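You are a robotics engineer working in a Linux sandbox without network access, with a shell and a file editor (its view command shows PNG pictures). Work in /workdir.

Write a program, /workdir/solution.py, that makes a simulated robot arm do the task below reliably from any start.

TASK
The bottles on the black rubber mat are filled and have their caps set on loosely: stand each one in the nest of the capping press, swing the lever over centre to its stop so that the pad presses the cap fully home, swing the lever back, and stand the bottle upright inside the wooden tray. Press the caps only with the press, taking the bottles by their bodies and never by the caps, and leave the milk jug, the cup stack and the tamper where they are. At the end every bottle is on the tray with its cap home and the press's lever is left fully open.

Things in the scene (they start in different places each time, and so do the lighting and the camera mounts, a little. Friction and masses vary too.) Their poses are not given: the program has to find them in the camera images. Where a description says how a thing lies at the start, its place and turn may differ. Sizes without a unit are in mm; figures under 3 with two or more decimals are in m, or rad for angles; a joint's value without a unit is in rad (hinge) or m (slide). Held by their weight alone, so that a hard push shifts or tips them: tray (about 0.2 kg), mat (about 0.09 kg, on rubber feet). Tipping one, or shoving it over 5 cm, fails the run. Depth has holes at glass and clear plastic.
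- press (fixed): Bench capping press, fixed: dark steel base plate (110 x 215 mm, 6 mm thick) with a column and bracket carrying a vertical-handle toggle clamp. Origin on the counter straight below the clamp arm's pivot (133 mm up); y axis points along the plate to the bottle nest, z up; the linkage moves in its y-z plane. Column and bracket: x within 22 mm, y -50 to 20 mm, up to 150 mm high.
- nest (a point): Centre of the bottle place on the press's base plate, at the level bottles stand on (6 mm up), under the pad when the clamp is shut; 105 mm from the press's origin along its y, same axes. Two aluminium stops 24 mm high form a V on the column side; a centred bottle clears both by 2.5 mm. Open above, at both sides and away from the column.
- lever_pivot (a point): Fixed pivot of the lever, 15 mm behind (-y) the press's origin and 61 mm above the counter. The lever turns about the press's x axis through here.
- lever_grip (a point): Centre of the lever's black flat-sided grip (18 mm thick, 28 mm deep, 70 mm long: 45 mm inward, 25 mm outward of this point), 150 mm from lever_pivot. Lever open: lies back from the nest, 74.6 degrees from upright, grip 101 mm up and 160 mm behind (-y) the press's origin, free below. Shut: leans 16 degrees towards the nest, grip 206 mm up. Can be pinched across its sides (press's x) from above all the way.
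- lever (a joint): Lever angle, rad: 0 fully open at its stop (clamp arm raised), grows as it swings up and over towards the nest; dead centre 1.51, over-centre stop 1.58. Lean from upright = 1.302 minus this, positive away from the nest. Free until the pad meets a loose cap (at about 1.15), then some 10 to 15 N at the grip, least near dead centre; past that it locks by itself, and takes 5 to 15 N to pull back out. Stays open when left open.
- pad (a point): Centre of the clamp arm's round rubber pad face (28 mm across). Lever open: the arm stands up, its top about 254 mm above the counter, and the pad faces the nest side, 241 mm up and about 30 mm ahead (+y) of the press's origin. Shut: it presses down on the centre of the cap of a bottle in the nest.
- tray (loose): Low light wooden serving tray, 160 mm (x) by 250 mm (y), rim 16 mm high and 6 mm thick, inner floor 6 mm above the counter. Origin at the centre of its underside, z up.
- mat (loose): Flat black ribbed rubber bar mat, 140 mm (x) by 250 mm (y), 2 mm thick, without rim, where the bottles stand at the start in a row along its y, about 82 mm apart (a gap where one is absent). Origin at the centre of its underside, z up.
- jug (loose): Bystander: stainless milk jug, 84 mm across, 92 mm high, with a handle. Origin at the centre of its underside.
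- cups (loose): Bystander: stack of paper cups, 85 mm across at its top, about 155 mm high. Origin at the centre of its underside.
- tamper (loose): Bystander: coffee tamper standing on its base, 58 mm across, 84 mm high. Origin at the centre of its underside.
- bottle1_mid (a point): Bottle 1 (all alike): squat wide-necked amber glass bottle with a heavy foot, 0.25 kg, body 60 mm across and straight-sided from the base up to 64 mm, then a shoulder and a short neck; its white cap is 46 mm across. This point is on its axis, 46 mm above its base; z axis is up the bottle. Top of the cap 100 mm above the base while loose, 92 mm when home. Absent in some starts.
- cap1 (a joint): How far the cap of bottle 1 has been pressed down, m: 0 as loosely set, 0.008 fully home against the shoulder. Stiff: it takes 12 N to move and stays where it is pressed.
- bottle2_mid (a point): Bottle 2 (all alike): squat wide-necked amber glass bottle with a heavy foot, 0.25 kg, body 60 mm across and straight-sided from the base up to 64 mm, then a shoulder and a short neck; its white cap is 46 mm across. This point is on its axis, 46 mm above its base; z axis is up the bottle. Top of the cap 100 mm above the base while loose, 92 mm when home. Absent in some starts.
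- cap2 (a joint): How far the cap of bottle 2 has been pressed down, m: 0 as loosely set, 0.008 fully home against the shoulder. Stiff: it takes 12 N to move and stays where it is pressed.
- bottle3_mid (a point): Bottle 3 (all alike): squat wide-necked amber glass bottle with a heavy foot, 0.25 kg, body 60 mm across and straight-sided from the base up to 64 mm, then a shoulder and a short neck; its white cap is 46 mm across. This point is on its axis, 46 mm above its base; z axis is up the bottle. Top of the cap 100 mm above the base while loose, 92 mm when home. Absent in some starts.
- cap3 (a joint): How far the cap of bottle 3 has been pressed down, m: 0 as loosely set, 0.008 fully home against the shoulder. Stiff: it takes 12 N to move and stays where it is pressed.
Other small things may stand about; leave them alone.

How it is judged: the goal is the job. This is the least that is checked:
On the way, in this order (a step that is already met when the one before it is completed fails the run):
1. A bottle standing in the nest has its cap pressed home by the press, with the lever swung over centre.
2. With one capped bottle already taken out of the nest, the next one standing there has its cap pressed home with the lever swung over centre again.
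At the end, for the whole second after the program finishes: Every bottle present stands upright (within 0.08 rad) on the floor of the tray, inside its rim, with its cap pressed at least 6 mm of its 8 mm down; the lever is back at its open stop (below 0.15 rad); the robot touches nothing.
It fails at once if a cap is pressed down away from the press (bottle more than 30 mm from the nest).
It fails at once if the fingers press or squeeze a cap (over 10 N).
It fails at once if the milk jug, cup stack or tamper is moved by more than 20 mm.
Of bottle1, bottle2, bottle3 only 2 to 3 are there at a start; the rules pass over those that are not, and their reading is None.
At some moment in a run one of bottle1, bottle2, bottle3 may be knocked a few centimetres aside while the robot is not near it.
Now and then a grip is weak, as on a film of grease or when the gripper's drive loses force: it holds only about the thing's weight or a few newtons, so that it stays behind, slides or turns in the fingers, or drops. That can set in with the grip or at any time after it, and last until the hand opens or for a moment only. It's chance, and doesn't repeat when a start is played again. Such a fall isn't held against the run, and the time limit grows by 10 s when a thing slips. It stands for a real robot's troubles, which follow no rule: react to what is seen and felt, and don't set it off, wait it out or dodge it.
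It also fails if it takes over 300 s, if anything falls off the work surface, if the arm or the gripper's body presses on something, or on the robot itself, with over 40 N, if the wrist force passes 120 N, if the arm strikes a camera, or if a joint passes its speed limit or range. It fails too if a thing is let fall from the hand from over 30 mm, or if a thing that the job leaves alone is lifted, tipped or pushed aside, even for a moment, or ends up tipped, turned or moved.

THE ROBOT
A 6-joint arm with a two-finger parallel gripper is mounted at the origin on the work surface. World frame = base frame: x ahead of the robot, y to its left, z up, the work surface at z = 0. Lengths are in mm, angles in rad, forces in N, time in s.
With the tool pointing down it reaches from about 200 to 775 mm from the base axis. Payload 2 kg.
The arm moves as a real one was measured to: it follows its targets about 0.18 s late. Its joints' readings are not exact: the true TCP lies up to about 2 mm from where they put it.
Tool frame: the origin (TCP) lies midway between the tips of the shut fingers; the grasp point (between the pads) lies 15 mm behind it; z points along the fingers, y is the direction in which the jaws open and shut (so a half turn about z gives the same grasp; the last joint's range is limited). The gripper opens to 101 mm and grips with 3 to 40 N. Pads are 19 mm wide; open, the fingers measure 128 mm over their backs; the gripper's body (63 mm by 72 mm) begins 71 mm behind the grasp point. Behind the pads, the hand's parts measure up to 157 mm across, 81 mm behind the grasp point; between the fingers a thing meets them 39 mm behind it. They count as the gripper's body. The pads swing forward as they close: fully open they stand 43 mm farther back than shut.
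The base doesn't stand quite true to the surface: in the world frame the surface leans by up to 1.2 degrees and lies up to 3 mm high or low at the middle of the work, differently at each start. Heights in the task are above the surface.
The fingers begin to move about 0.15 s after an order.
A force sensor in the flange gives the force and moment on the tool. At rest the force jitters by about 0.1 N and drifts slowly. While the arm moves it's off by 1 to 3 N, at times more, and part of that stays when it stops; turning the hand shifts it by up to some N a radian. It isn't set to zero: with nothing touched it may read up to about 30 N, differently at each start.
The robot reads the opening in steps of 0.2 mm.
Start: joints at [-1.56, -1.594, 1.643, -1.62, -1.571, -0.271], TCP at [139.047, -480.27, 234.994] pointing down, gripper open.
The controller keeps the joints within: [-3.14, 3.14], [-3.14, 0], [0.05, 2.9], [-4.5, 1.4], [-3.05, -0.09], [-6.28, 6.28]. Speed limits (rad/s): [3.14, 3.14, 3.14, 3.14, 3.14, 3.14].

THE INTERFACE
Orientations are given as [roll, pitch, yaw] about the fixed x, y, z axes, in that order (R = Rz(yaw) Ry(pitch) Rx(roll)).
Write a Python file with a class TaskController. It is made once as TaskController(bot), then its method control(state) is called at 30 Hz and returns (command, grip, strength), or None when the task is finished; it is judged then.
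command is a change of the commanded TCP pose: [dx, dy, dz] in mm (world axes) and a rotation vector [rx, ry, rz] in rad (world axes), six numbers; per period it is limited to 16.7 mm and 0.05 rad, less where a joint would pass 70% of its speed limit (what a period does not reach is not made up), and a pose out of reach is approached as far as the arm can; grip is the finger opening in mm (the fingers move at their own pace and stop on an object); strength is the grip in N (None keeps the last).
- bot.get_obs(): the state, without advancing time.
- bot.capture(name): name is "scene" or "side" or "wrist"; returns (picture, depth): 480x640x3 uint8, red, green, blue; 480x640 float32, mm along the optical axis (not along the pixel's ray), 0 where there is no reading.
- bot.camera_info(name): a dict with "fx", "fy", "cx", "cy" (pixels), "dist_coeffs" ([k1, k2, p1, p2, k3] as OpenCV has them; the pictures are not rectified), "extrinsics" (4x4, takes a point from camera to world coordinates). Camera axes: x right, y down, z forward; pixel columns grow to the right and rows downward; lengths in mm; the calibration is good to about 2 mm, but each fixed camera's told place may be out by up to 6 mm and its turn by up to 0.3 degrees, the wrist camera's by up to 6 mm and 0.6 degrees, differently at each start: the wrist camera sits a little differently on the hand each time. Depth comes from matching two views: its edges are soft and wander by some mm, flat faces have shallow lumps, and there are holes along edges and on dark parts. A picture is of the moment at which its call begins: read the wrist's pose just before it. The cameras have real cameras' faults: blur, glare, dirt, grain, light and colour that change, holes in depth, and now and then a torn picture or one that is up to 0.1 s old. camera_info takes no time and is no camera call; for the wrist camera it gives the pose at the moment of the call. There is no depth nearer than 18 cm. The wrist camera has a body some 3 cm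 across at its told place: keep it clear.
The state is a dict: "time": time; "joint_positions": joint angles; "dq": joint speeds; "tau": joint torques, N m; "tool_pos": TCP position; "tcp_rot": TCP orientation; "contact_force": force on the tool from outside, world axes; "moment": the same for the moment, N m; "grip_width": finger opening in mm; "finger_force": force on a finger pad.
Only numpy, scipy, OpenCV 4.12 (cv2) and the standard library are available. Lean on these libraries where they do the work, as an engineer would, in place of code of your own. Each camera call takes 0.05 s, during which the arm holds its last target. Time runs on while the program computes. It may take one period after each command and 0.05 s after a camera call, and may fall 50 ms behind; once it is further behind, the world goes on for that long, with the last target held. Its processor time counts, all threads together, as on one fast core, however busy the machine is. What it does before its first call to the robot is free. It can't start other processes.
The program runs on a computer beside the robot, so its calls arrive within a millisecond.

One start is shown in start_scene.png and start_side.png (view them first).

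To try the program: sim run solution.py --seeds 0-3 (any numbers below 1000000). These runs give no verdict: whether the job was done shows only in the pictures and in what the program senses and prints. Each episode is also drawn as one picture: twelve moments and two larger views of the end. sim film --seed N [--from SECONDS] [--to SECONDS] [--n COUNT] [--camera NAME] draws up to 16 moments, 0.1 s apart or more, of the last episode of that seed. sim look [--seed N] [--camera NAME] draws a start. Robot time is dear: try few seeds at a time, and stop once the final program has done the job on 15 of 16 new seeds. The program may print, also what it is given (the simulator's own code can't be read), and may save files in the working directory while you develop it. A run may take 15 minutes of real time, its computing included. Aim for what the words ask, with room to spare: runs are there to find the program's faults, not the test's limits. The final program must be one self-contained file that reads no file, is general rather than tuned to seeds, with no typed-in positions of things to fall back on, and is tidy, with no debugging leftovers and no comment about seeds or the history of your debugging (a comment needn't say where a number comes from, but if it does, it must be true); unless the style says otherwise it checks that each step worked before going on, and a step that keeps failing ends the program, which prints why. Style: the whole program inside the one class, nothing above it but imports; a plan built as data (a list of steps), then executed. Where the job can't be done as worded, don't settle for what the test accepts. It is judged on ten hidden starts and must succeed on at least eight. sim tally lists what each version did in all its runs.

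View /workdir/start_scene.png

View /workdir/start_side.png

```bash
cd /workdir; ls -la; sim --help; sim run --help; sim film --help; sim look --help; nproc; python3 -V
```

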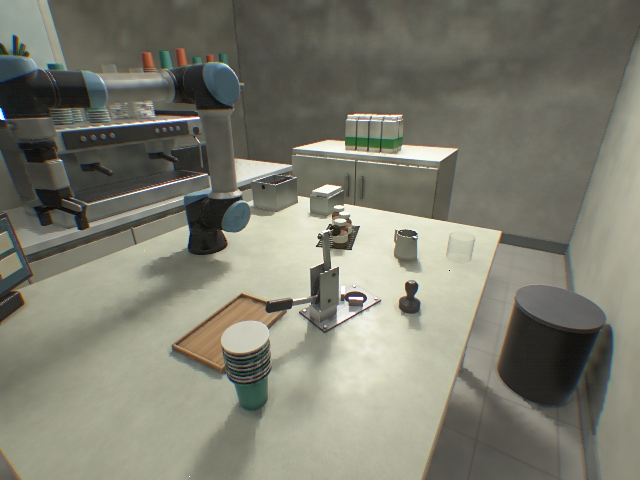

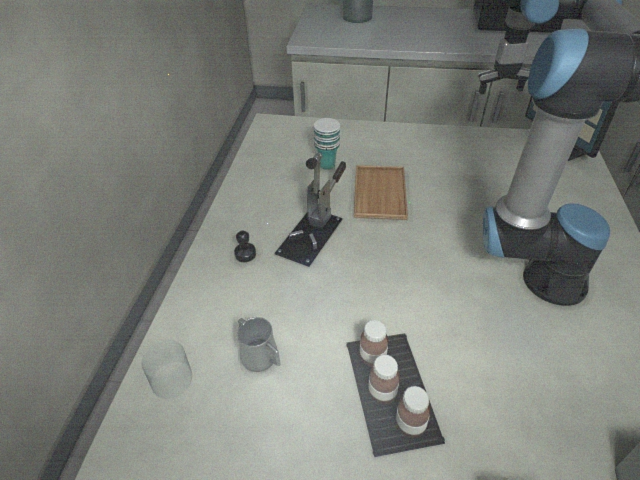

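```text
total 868
drwxr-xr-x  3 agent agent   4096 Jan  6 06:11 .
drwxr-xr-x 23 root  root    4096 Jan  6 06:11 ..
drwxr-xr-x  2 agent agent   4096 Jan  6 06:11 pics
-rw-r--r--  1 agent agent 380548 Jan  1  1970 start_scene.png
-rw-r--r--  1 agent agent 494763 Jan  1  1970 start_side.png
usage: sim [-h] {run,look,film,tally} ...

positional arguments:
  {run,look,film,tally}

options:
  -h, --help            show this help message and exit
usage: sim run [-h] [--seeds SEEDS] [--film] program

positional arguments:
  program

options:
  -h, --help     show this help message and exit
  --seeds SEEDS
  --film
usage: sim film [-h] [--seed SEED] [--from START] [--to STOP] [--n N]
                [--camera CAMERA]

options:
  -h, --help       show this help message and exit
  --seed SEED
  --from START
  --to STOP
  --n N
  --camera CAMERA
usage: sim look [-h] [--seed SEED] [--camera CAMERA]

options:
  -h, --help       show this help message and exit
  --seed SEED
  --camera CAMERA
4
Python 3.13.15
```

```bash
cd /workdir; for s in 1 2 3 4 5 6; do sim look --seed $s --camera side; done; sim look --seed 1 --camera wrist; ls pics; python3 -c "import matplotlib; print(matplotlib.__version__)"; pip list 2>/dev/null
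```

```text
picture: /workdir/pics/look_1.png
picture: /workdir/pics/look_2.png
picture: /workdir/pics/look_3.png
picture: /workdir/pics/look_4.png
picture: /workdir/pics/look_5.png
picture: /workdir/pics/look_6.png
picture: /workdir/pics/look_7.png
look_1.png
look_2.png
look_3.png
look_4.png
look_5.png
look_6.png
look_7.png
Traceback (most recent call last):
  File "<string>", line 1, in <module>
    import matplotlib; print(matplotlib.__version__)
    ^^^^^^^^^^^^^^^^^
ModuleNotFoundError: No module named 'matplotlib'
```

```bash
cd /workdir; python3 -c "
import cv2,numpy as np
ims=[cv2.imread(f'pics/look_{i}.png') for i in range(1,7)]
print([i.shape for i in ims])
cv2.imwrite('m.png',np.vstack([np.hstack(ims[:3]),np.hstack(ims[3:])]))"
```

View /workdir/m.png

View /workdir/pics/look_7.png

```text
[(480, 640, 3), (480, 640, 3), (480, 640, 3), (480, 640, 3), (480, 640, 3), (480, 640, 3)]
```

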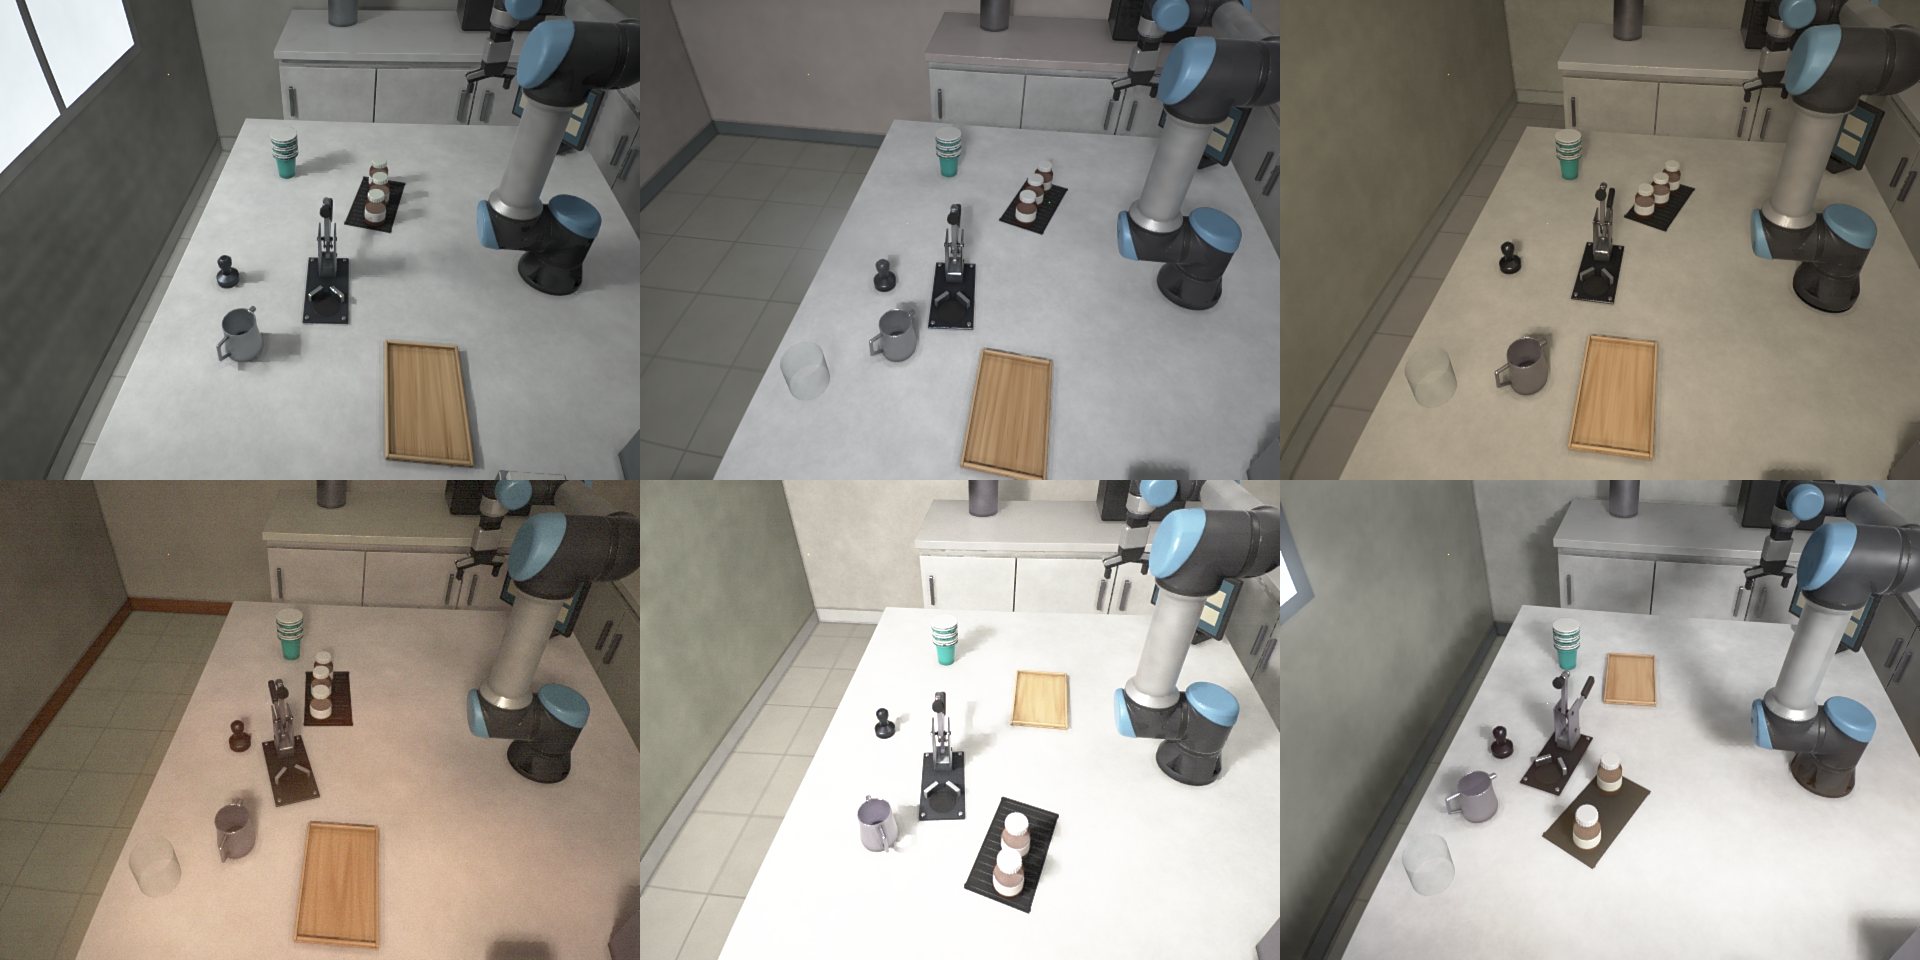

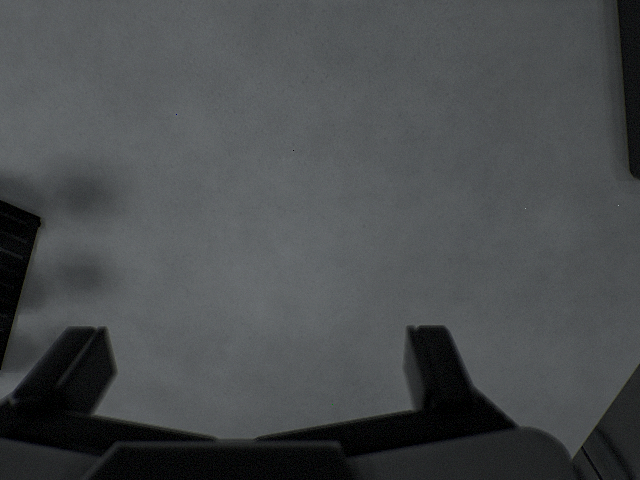

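```bash
cd /workdir; mkdir -p d; cat > probe0.py <<'E'
import numpy as np, pickle, time
class TaskController:
    def __init__(s, bot):
        s.bot=bot
        np.set_printoptions(precision=4,suppress=True,linewidth=150)
        print(bot.get_obs())
        for n in ('scene','side','wrist'): print(n,bot.camera_info(n))
    def control(s, st):
        return None
E
sim run probe0.py --seeds 0
```

```text
seed 0: ran (1.3 s)
  peaks (forces smoothed over 0.04 s; joint_speed as a share of its limit): {'wrist_N': 0.02, 'joint_speed': 0.0}
  printed:
    {'time': 0.0, 'joint_positions': array([-1.5603, -1.5939,  1.6434, -1.6203, -1.5708, -0.2713]), 'dq': array([ 0.0021, -0.0008, -0.0035, -0.002 , -0.0029, -0.0001]), 'tau': array([ -0.1606, -20.9543, -22.5506,  -2.4289,  -0.0004,   0.0018]), 'tool_pos': array([ 139.0474, -480.2699,  234.9939]), 'tcp_rot': array([ 3.1416, -0.    , -1.289 ]), 'contact_force': array([  5.9662,  10.9997, -18.3946]), 'moment': array([ 0.3787, -0.027 ,  0.1077]), 'finger_force': 0.0, 'grip_width': 100.80000000000001}
    scene {'fx': 327.9555555555555, 'fy': 327.9555555555555, 'cx': 319.5, 'cy': 239.5, 'dist_coeffs': array([-0.0058,  0.0002,  0.    ,  0.    ,  0.    ]), 'extrinsics': array([[   0.8648,    0.2196,   -0.4515, 1003.2021],
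           [   0.5021,   -0.3673,    0.7829, -771.9411],
           [   0.0061,   -0.9038,   -0.4279,  567.7879],
           [   0.    ,    0.    ,    0.    ,    1.    ]])}
    side {'fx': 474.3, 'fy': 474.3, 'cx': 326.2, 'cy': 212.1, 'dist_coeffs': array([ 0.16, -0.22,  0.  ,  0.  ,  0.  ]), 'extrinsics': array([[ -0.9916,  -0.0953,   0.088 , 472.2314],
           [ -0.1288,   0.644 ,  -0.7541, 879.9513],
           [  0.0152,  -0.759 ,  -0.6509, 938.2888],
           [  0.    ,   0.    ,   0.    ,   1.    ]])}
    wrist {'fx': 461.42, 'fy': 461.4, 'cx': 320.74, 'cy': 245.12, 'dist_coeffs': array([ 0.0055, -0.0467, -0.0002, -0.0003,  0.0321]), 'extrinsics': array([[  -0.9605,   -0.252 ,   -0.1178,  150.2232],
           [  -0.2782,    0.8714,    0.4041, -577.9336],
           [   0.0008,    0.421 ,   -0.9071,  408.2601],
           [   0.    ,    0.    ,    0.    ,    1.    ]])}
1 run
```

```bash
cd /workdir; cat > kin.py <<'E'
import numpy as np
from scipy.spatial.transform import Rotation as Rot
DH=[(162.5,0,np.pi/2),(0,-425,0),(0,-392.2,0),(133.3,0,np.pi/2),(99.7,0,-np.pi/2),(99.6,0,0)]
def frames(q):
    T=np.diag([-1.,-1,1,1]);out=[]
    for t,(d,a,al) in zip(q,DH):
        c,s,ca,sa=np.cos(t),np.sin(t),np.cos(al),np.sin(al)
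        T=T@np.array([[c,-s*ca,s*sa,a*c],[s,c*ca,-c*sa,a*s],[0,sa,ca,d],[0,0,0,1]]);out.append(T)
    return out
if __name__=='__main__':
    np.set_printoptions(precision=3,suppress=True)
    F=frames([-1.5603, -1.5939,  1.6434, -1.6203, -1.5708, -0.2713])[-1]
    T=np.eye(4);T[:3,:3]=Rot.from_euler('xyz',[np.pi,0,-1.289]).as_matrix();T[:3,3]=[ 139.0474, -480.2699,  234.9939]
    print(np.linalg.inv(F)@T)
E
python3 kin.py
cat > probe1.py <<'E'
import numpy as np, pickle, time, os
from scipy.spatial.transform import Rotation as Rot
class TaskController:
    def __init__(s, bot):
        s.bot=bot; st=bot.get_obs(); s.p=st['tool_pos'].copy(); s.R=Rot.from_euler('xyz',st['tcp_rot']); s.g=101; s.data=[]
        s.gen=s.run()
    def control(s, st):
        s.st=st
        c=next(s.gen,None)
        return None if c is None else (c,s.g,20)
    def wait(s,t):
        for _ in range(int(t*30)): yield np.zeros(6)
    def move(s,p,R):
        p=np.array(p,float); dp=p-s.p; dr=(R*s.R.inv()).as_rotvec()
        n=int(max(np.linalg.norm(dp)/7,np.linalg.norm(dr)/0.022,10))
        u=np.diff(0.5-0.5*np.cos(np.linspace(0,np.pi,n+1)))
        for k in u: yield np.r_[dp*k,dr*k]
        s.p=p;s.R=R
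        yield from s.wait(0.6)
    def snap(s,n,tag=''):
        st=s.bot.get_obs(); ci=s.bot.camera_info(n); im,d=s.bot.capture(n)
        s.data.append(dict(n=n,st=st,ci=ci,im=im,d=d,tag=tag))
    def run(s):
        for n in ('scene','side'): s.snap(n); s.snap(n)
        down=lambda yaw,t=0: Rot.from_euler('z',yaw)*Rot.from_euler('y',-t)*Rot.from_euler('x',np.pi)
        for p,yaw in (((300,-380,400),-0.8),((430,-220,400),-0.4),((480,0,400),0),((430,260,400),0.4)):
            yield from s.move(p,down(yaw,0.35)); s.snap('wrist')
        yield from s.move((500,150,330),down(1.57,0.2)); s.snap('wrist')
        yield from s.move((500,-50,330),down(0,0.2)); s.snap('wrist')
        yield from s.move((500,-50,330),down(-1.57,0.2)); s.snap('wrist')
        if not os.path.exists('d/0.pkl'):
            yield from s.move((450,300,450),down(0,0))
            yield from s.move((450,480,550),down(1.57,0.7))
            for g in (101,80,60,18,0):
                s.g=g; yield from s.wait(1.5); s.snap('side',g); s.snap('wrist',g); print(g,s.st['grip_width'])
        k=0
        while os.path.exists(f'd/{k}.pkl'):k+=1
        pickle.dump(s.data,open(f'd/{k}.pkl','wb')); print(k)
E
sim run probe1.py --seeds 0; ls d pics
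```

```text
[[ -0.      1.     -0.     -0.648]
 [ -1.     -0.      0.     -0.284]
 [  0.      0.      1.    233.387]
 [  0.      0.      0.      1.   ]]
seed 0: ran (31.08 s)
  peaks (forces smoothed over 0.04 s; joint_speed as a share of its limit): {'wrist_N': 0.9, 'joint_speed': 0.43}
  printed:
    101 100.80000000000001
    80 80.0
    60 60.00000000000001
    18 17.92
    0 -0.0
    0
seed 0 drawn, picture: /workdir/pics/film_2_0.png
1 run
d:
0.pkl

pics:
film_2_0.png
look_1.png
look_2.png
look_3.png
look_4.png
look_5.png
look_6.png
look_7.png
```

```bash
cd /workdir; cat > show.py <<'E'
import pickle,sys,cv2,numpy as np
def cloud(r):
    ci=r['ci'];K=np.array([[ci['fx'],0,ci['cx']],[0,ci['fy'],ci['cy']],[0,0,1]])
    uv=np.stack(np.meshgrid(np.arange(640),np.arange(480)),-1).reshape(-1,1,2).astype(np.float32)
    n=cv2.undistortPoints(uv,K,ci['dist_coeffs']).reshape(480,640,2)
    P=np.dstack([n,np.ones((480,640))])*r['d'][...,None]
    E=ci['extrinsics'];return P@E[:3,:3].T+E[:3,3]
def hv(r,lo=-15,hi=120):
    P=cloud(r);v=cv2.applyColorMap(np.clip((P[...,2]-lo)/(hi-lo)*255,0,255).astype(np.uint8),cv2.COLORMAP_TURBO);v[r['d']==0]=0;return v
if __name__=='__main__':
    D=pickle.load(open(sys.argv[1],'rb'));idx=[int(a) for a in sys.argv[2:]]
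    cv2.imwrite('m.png',np.vstack([np.hstack([D[i]['im'][...,::-1] for i in idx]),np.hstack([hv(D[i]) for i in idx])]))
E
python3 show.py d/0.pkl 0 2 4; cp m.png m1.png; python3 show.py d/0.pkl 5 6 7; cp m.png m2.png; python3 show.py d/0.pkl 8 9 10; cp m.png m3.png
python3 -c "
import pickle,cv2,numpy as np
D=pickle.load(open('d/0.pkl','rb'))
cv2.imwrite('m4.png',np.vstack([np.hstack([D[i]['im'][...,::-1] for i in r]) for r in ((11,15,19),(12,16,20))]))"
```

View /workdir/m1.png

View /workdir/m2.png

View /workdir/m3.png

View /workdir/m4.png

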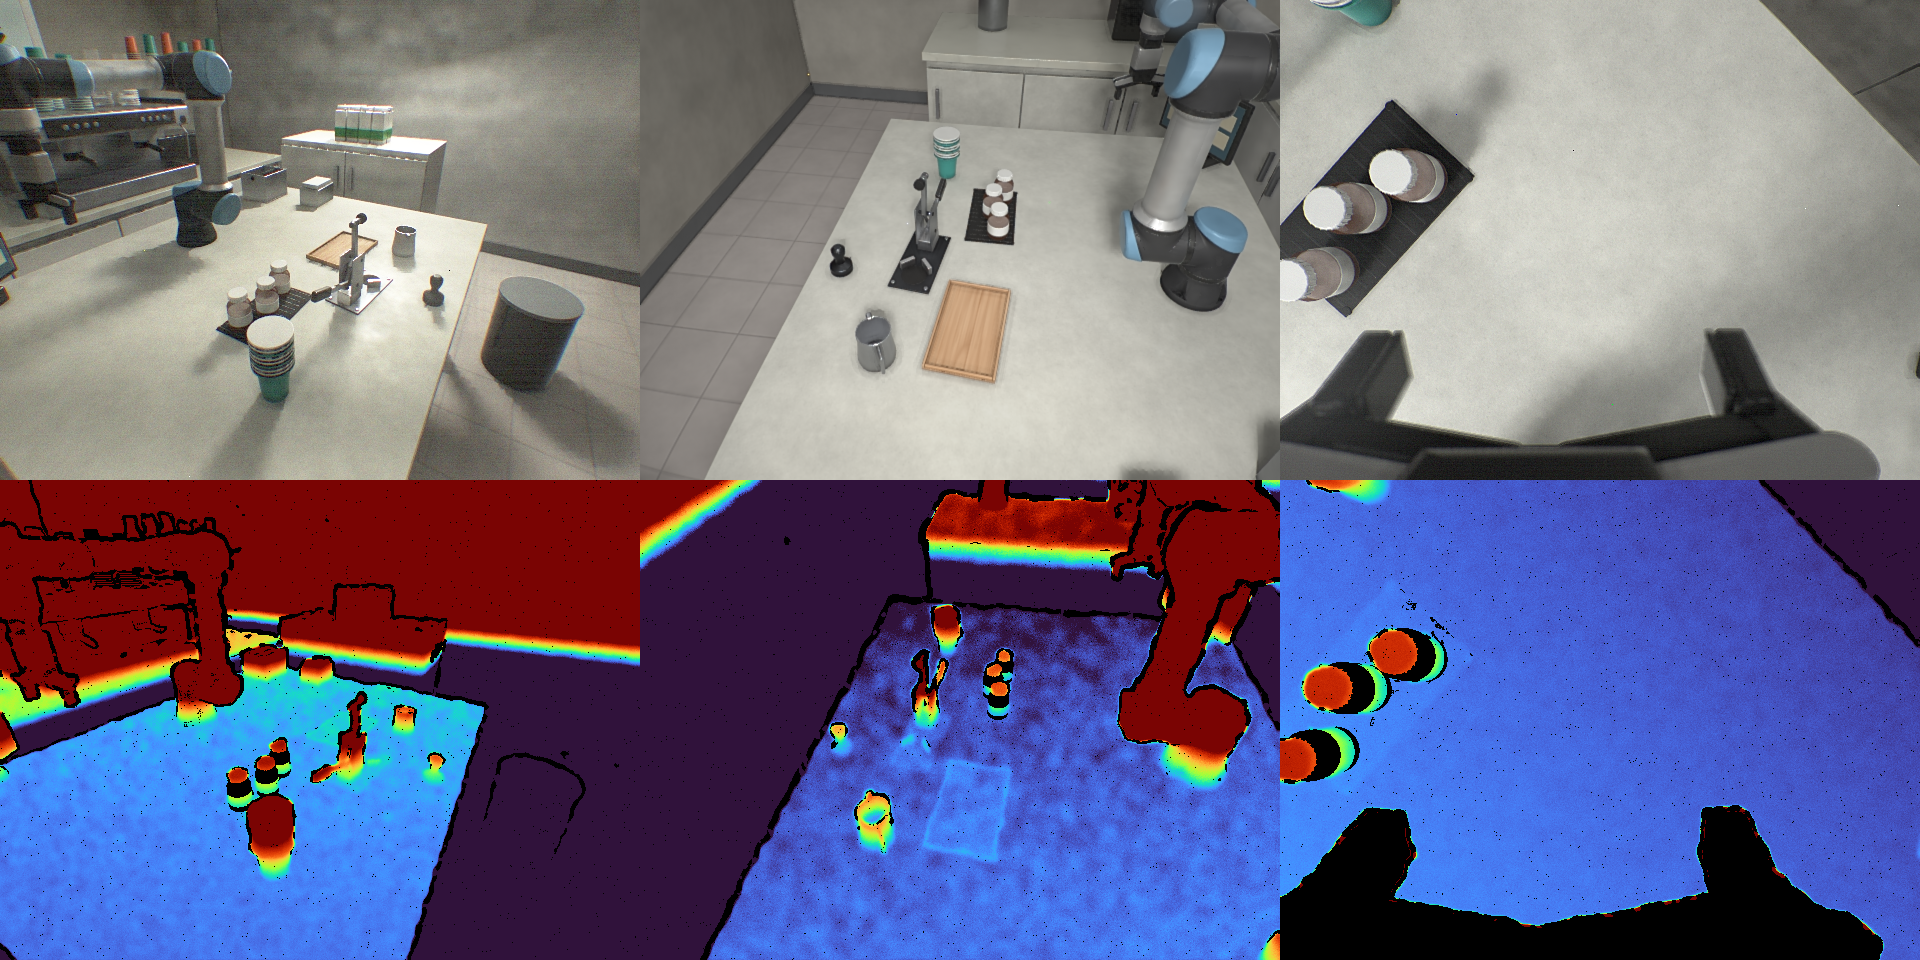

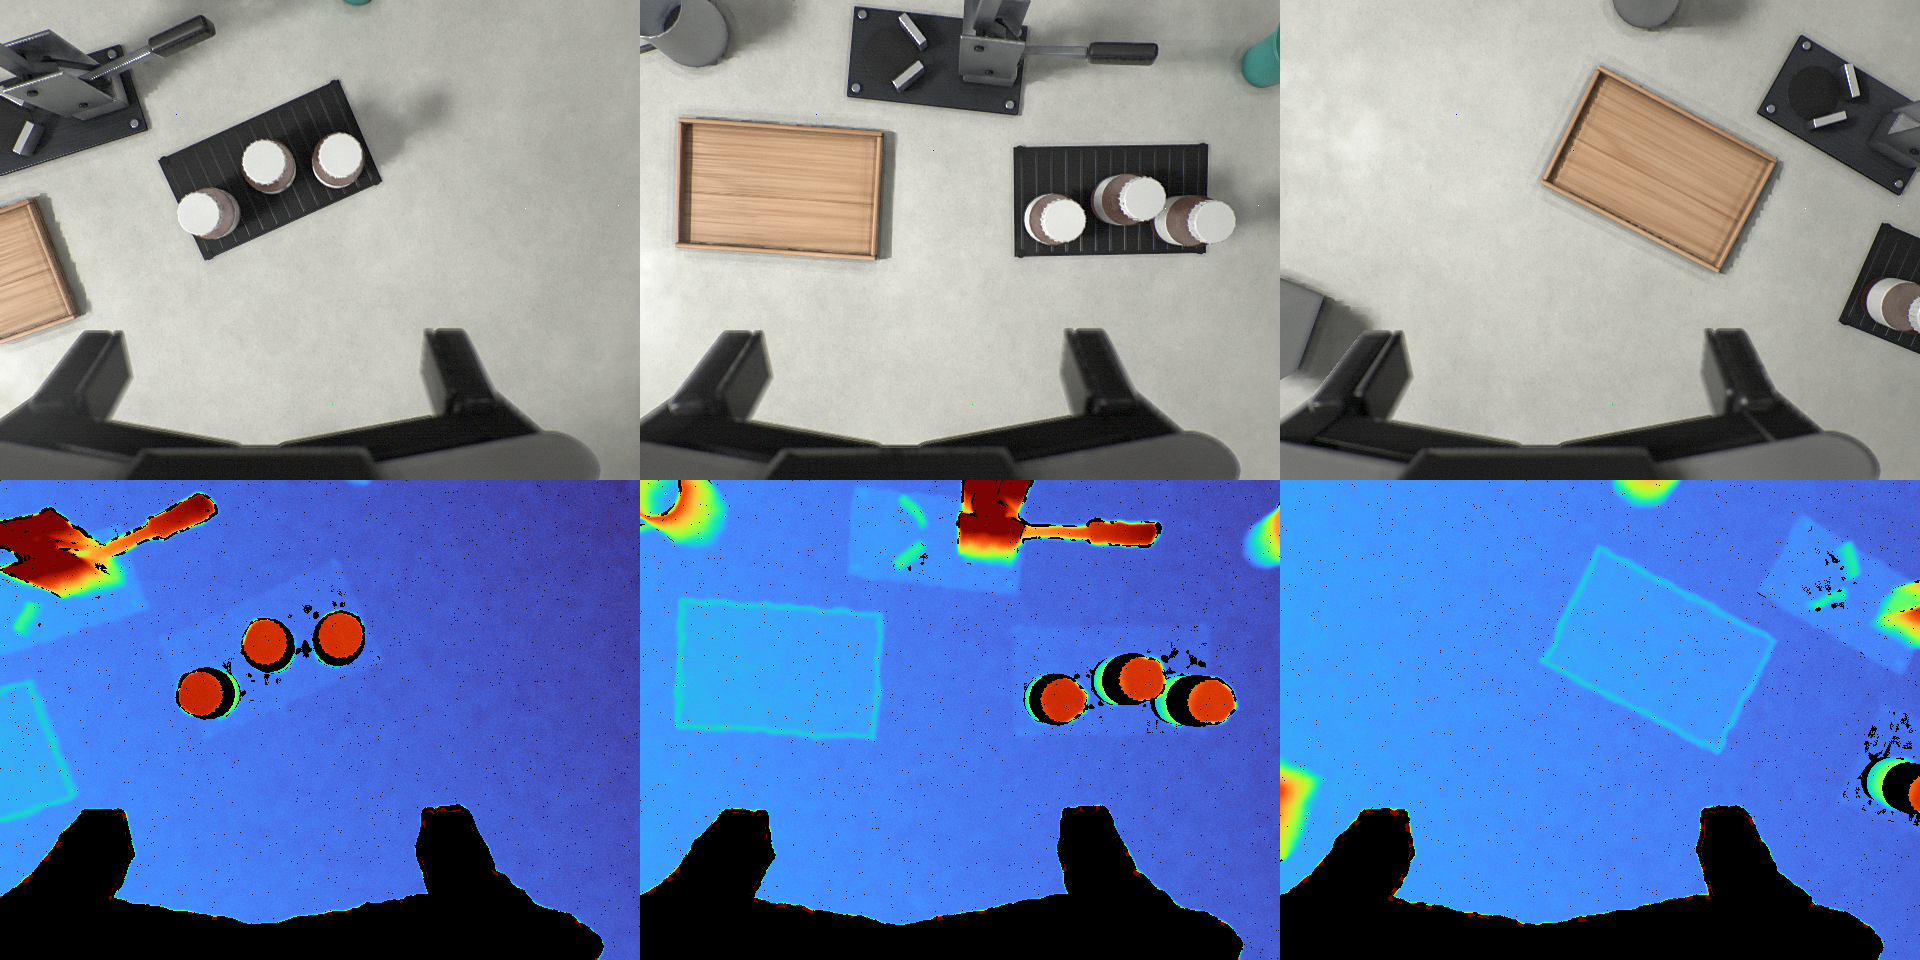

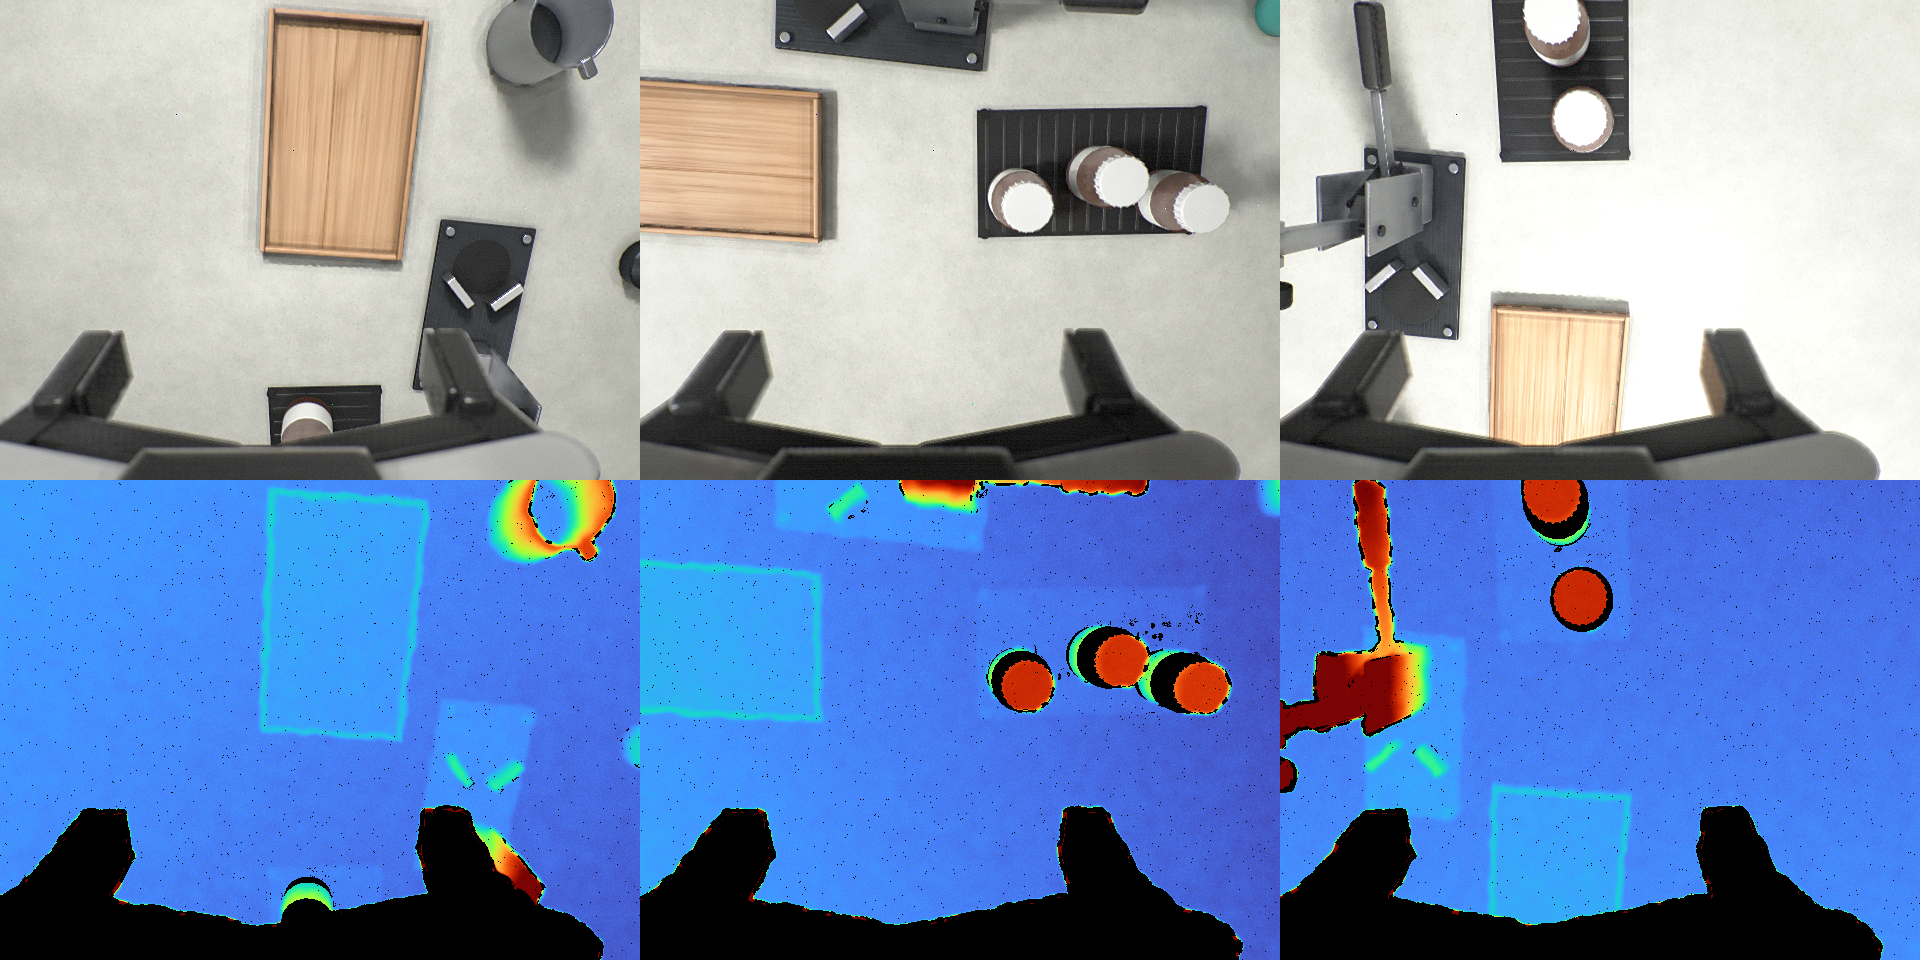

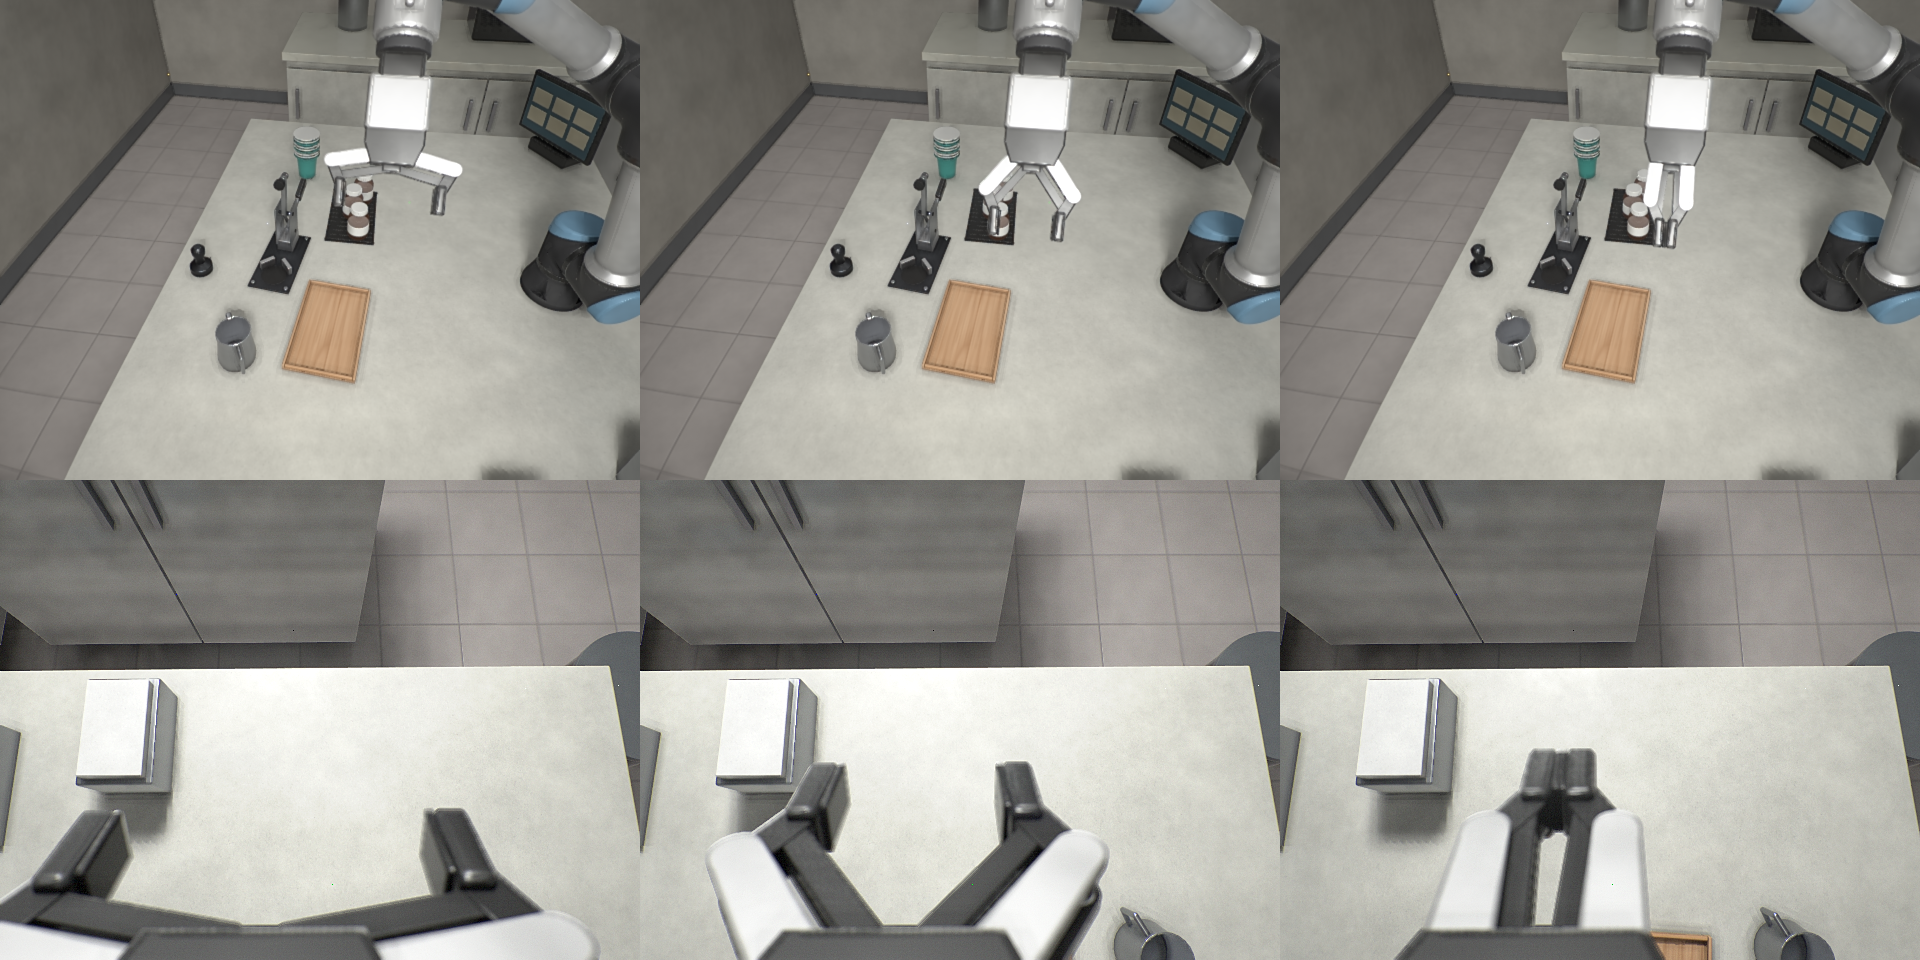

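```bash
cd /workdir; cat > g.py <<'E'
import pickle,cv2,numpy as np
from scipy.spatial.transform import Rotation as Rot
from show import *
D=pickle.load(open('d/0.pkl','rb'))
out=[]
for i in (11,13,15,19):
    r=D[i];st=r['st'];R=Rot.from_euler('xyz',st['tcp_rot']).as_matrix();ci=r['ci']
    y,z=np.meshgrid(np.arange(-100,100,0.4),np.arange(-280,20,0.4))
    P=np.dstack([y*0+8,y,z])@R.T+st['tool_pos'];E=np.linalg.inv(ci['extrinsics']);C=P@E[:3,:3].T+E[:3,3]
    K=np.array([[ci['fx'],0,ci['cx']],[0,ci['fy'],ci['cy']],[0,0,1]])
    uv=cv2.projectPoints(C.reshape(-1,3),np.zeros(3),np.zeros(3),K,ci['dist_coeffs'])[0].reshape(*y.shape,2).astype(np.float32)
    o=cv2.remap(r['im'][...,::-1].copy(),uv,None,cv2.INTER_CUBIC)
    for k in range(-280,20,20):
        cv2.line(o,(0,int((k+280)/.4)),(500,int((k+280)/.4)),(0,255,255),1);cv2.putText(o,str(k),(0,int((k+280)/.4)),0,.4,(0,0,255))
    for k in range(-100,100,20): cv2.line(o,(int((k+100)/.4),0),(int((k+100)/.4),750),(0,255,255) if k else (0,0,255),1)
    out.append(o)
    P=(cloud(r)-st['tool_pos'])@R; m=(r['d']>0)&(abs(P[...,1])<90)&(abs(P[...,0])<90)
    if i==15:
      for k in range(-300,0,15):
        mm=m&(P[...,2]>k)&(P[...,2]<k+15)
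        if mm.sum()>5: print(k,np.percentile(P[mm][:,0],[50,97]).round(),np.percentile(P[mm][:,1],[1,99]).round())
cv2.imwrite('m.png',np.hstack(out))
r=D[12];st=r['st'];R=Rot.from_euler('xyz',st['tcp_rot']).as_matrix();E=r['ci']['extrinsics'];print((E[:3,3]-st['tool_pos'])@R,R.T@E[:3,:3])
for r in D[4:12]: print(r['st']['contact_force'],r['st']['tool_pos'],r['st']['joint_positions'])
from kin import *
for r in D[4:12]:
    st=r['st'];F=frames(st['joint_positions'])[-1];T=np.eye(4);T[:3,:3]=Rot.from_euler('xyz',st['tcp_rot']).as_matrix();T[:3,3]=st['tool_pos'];print((np.linalg.inv(F)@T)[:3,3])
E
python3 g.py
```

View /workdir/m.png

```text
-300 [-32. -28.] [-90. -36.]
-285 [13. 24.] [-34.  37.]
-270 [28. 36.] [-31.  36.]
-255 [28. 33.] [-33.  35.]
-240 [23. 30.] [-28.  31.]
-225 [14. 26.] [-23.  27.]
-210 [13. 14.] [-27.  26.]
-195 [13. 15.] [-35.  36.]
-180 [14. 15.] [-35.  34.]
-165 [14. 16.] [-34.  30.]
-150 [13. 16.] [-32.  35.]
-135 [10. 13.] [-30.  33.]
-120 [10. 12.] [-28.  30.]
-105 [ 9. 12.] [-33.  39.]
-90 [2. 7.] [-48.  48.]
-75 [2. 8.] [-50.  55.]
-60 [-0.  7.] [-49.  53.]
-45 [3. 8.] [-46.  46.]
-30 [4. 8.] [-41.  45.]
-15 [-3.  6.] [-44.  43.]
[  96.91841611   16.42618972 -173.26700991] [[ 7.23005249e-05 -9.07074155e-01 -4.20970869e-01]
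 [ 9.99999645e-01 -2.87873305e-04  7.92033271e-04]
 [-8.39619185e-04 -4.20970776e-01  9.07073812e-01]]
[  1.45805683  10.31758453 -22.72346878] [ 299.97362915 -380.01516096  399.97979999] [-1.304112 -1.869132  1.575132 -1.586124 -1.404444 -0.478032]
[ -3.43663549   8.05383044 -21.70384074] [ 429.98109465 -220.02536865  400.00195408] [-0.867156 -1.872828  1.579008 -1.592052 -1.415748 -0.442404]
[ -5.68820328   4.72074512 -22.10334385] [ 4.79997051e+02 -2.95241490e-02  4.00000748e+02] [-0.3753   -1.880988  1.587504 -1.604724 -1.444776 -0.354396]
[ -7.18271261   1.45371567 -22.00015368] [430.00665567 259.9719976  400.00062601] [ 0.234792 -1.822692  1.55202  -1.64574  -1.514388 -0.155316]
[ -1.38009145  -9.24897541 -20.03845061] [500.00227062 150.01208622 330.00495629] [-0.101556 -1.562892  1.38102  -1.368564 -1.371792 -1.673496]
[ -6.0828463    6.02830685 -20.44575189] [499.99997573 -49.98955788 329.99892111] [-0.426696 -1.737888  1.59294  -1.608324 -1.488468 -0.41922 ]
[  8.23199368   9.26187666 -20.52166771] [500.00151046 -49.99642562 330.00061996] [-0.238692 -1.581828  1.417644 -1.454676 -1.765008  1.326564]
[ -1.26728941  -6.45925079 -25.18749173] [449.99797786 480.00385241 550.00072272] [ 0.273108 -1.404204  0.86658  -1.25718  -0.901788 -1.218744]
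[ -0.56738992  -0.57804865 233.54019271]
[ -0.58279284  -0.55823473 233.53121591]
[ -0.61735765  -0.50663375 233.50856594]
[ -0.67575196  -0.37904571 233.45182871]
[ 1.73066228e-01 -7.63348790e-01  2.33584734e+02]
[ -0.59702176  -0.4750236  233.45705308]
[ -0.2655091    0.54695571 233.29460762]
[-7.31292504e-02 -8.39465427e-01  2.33997127e+02]
```

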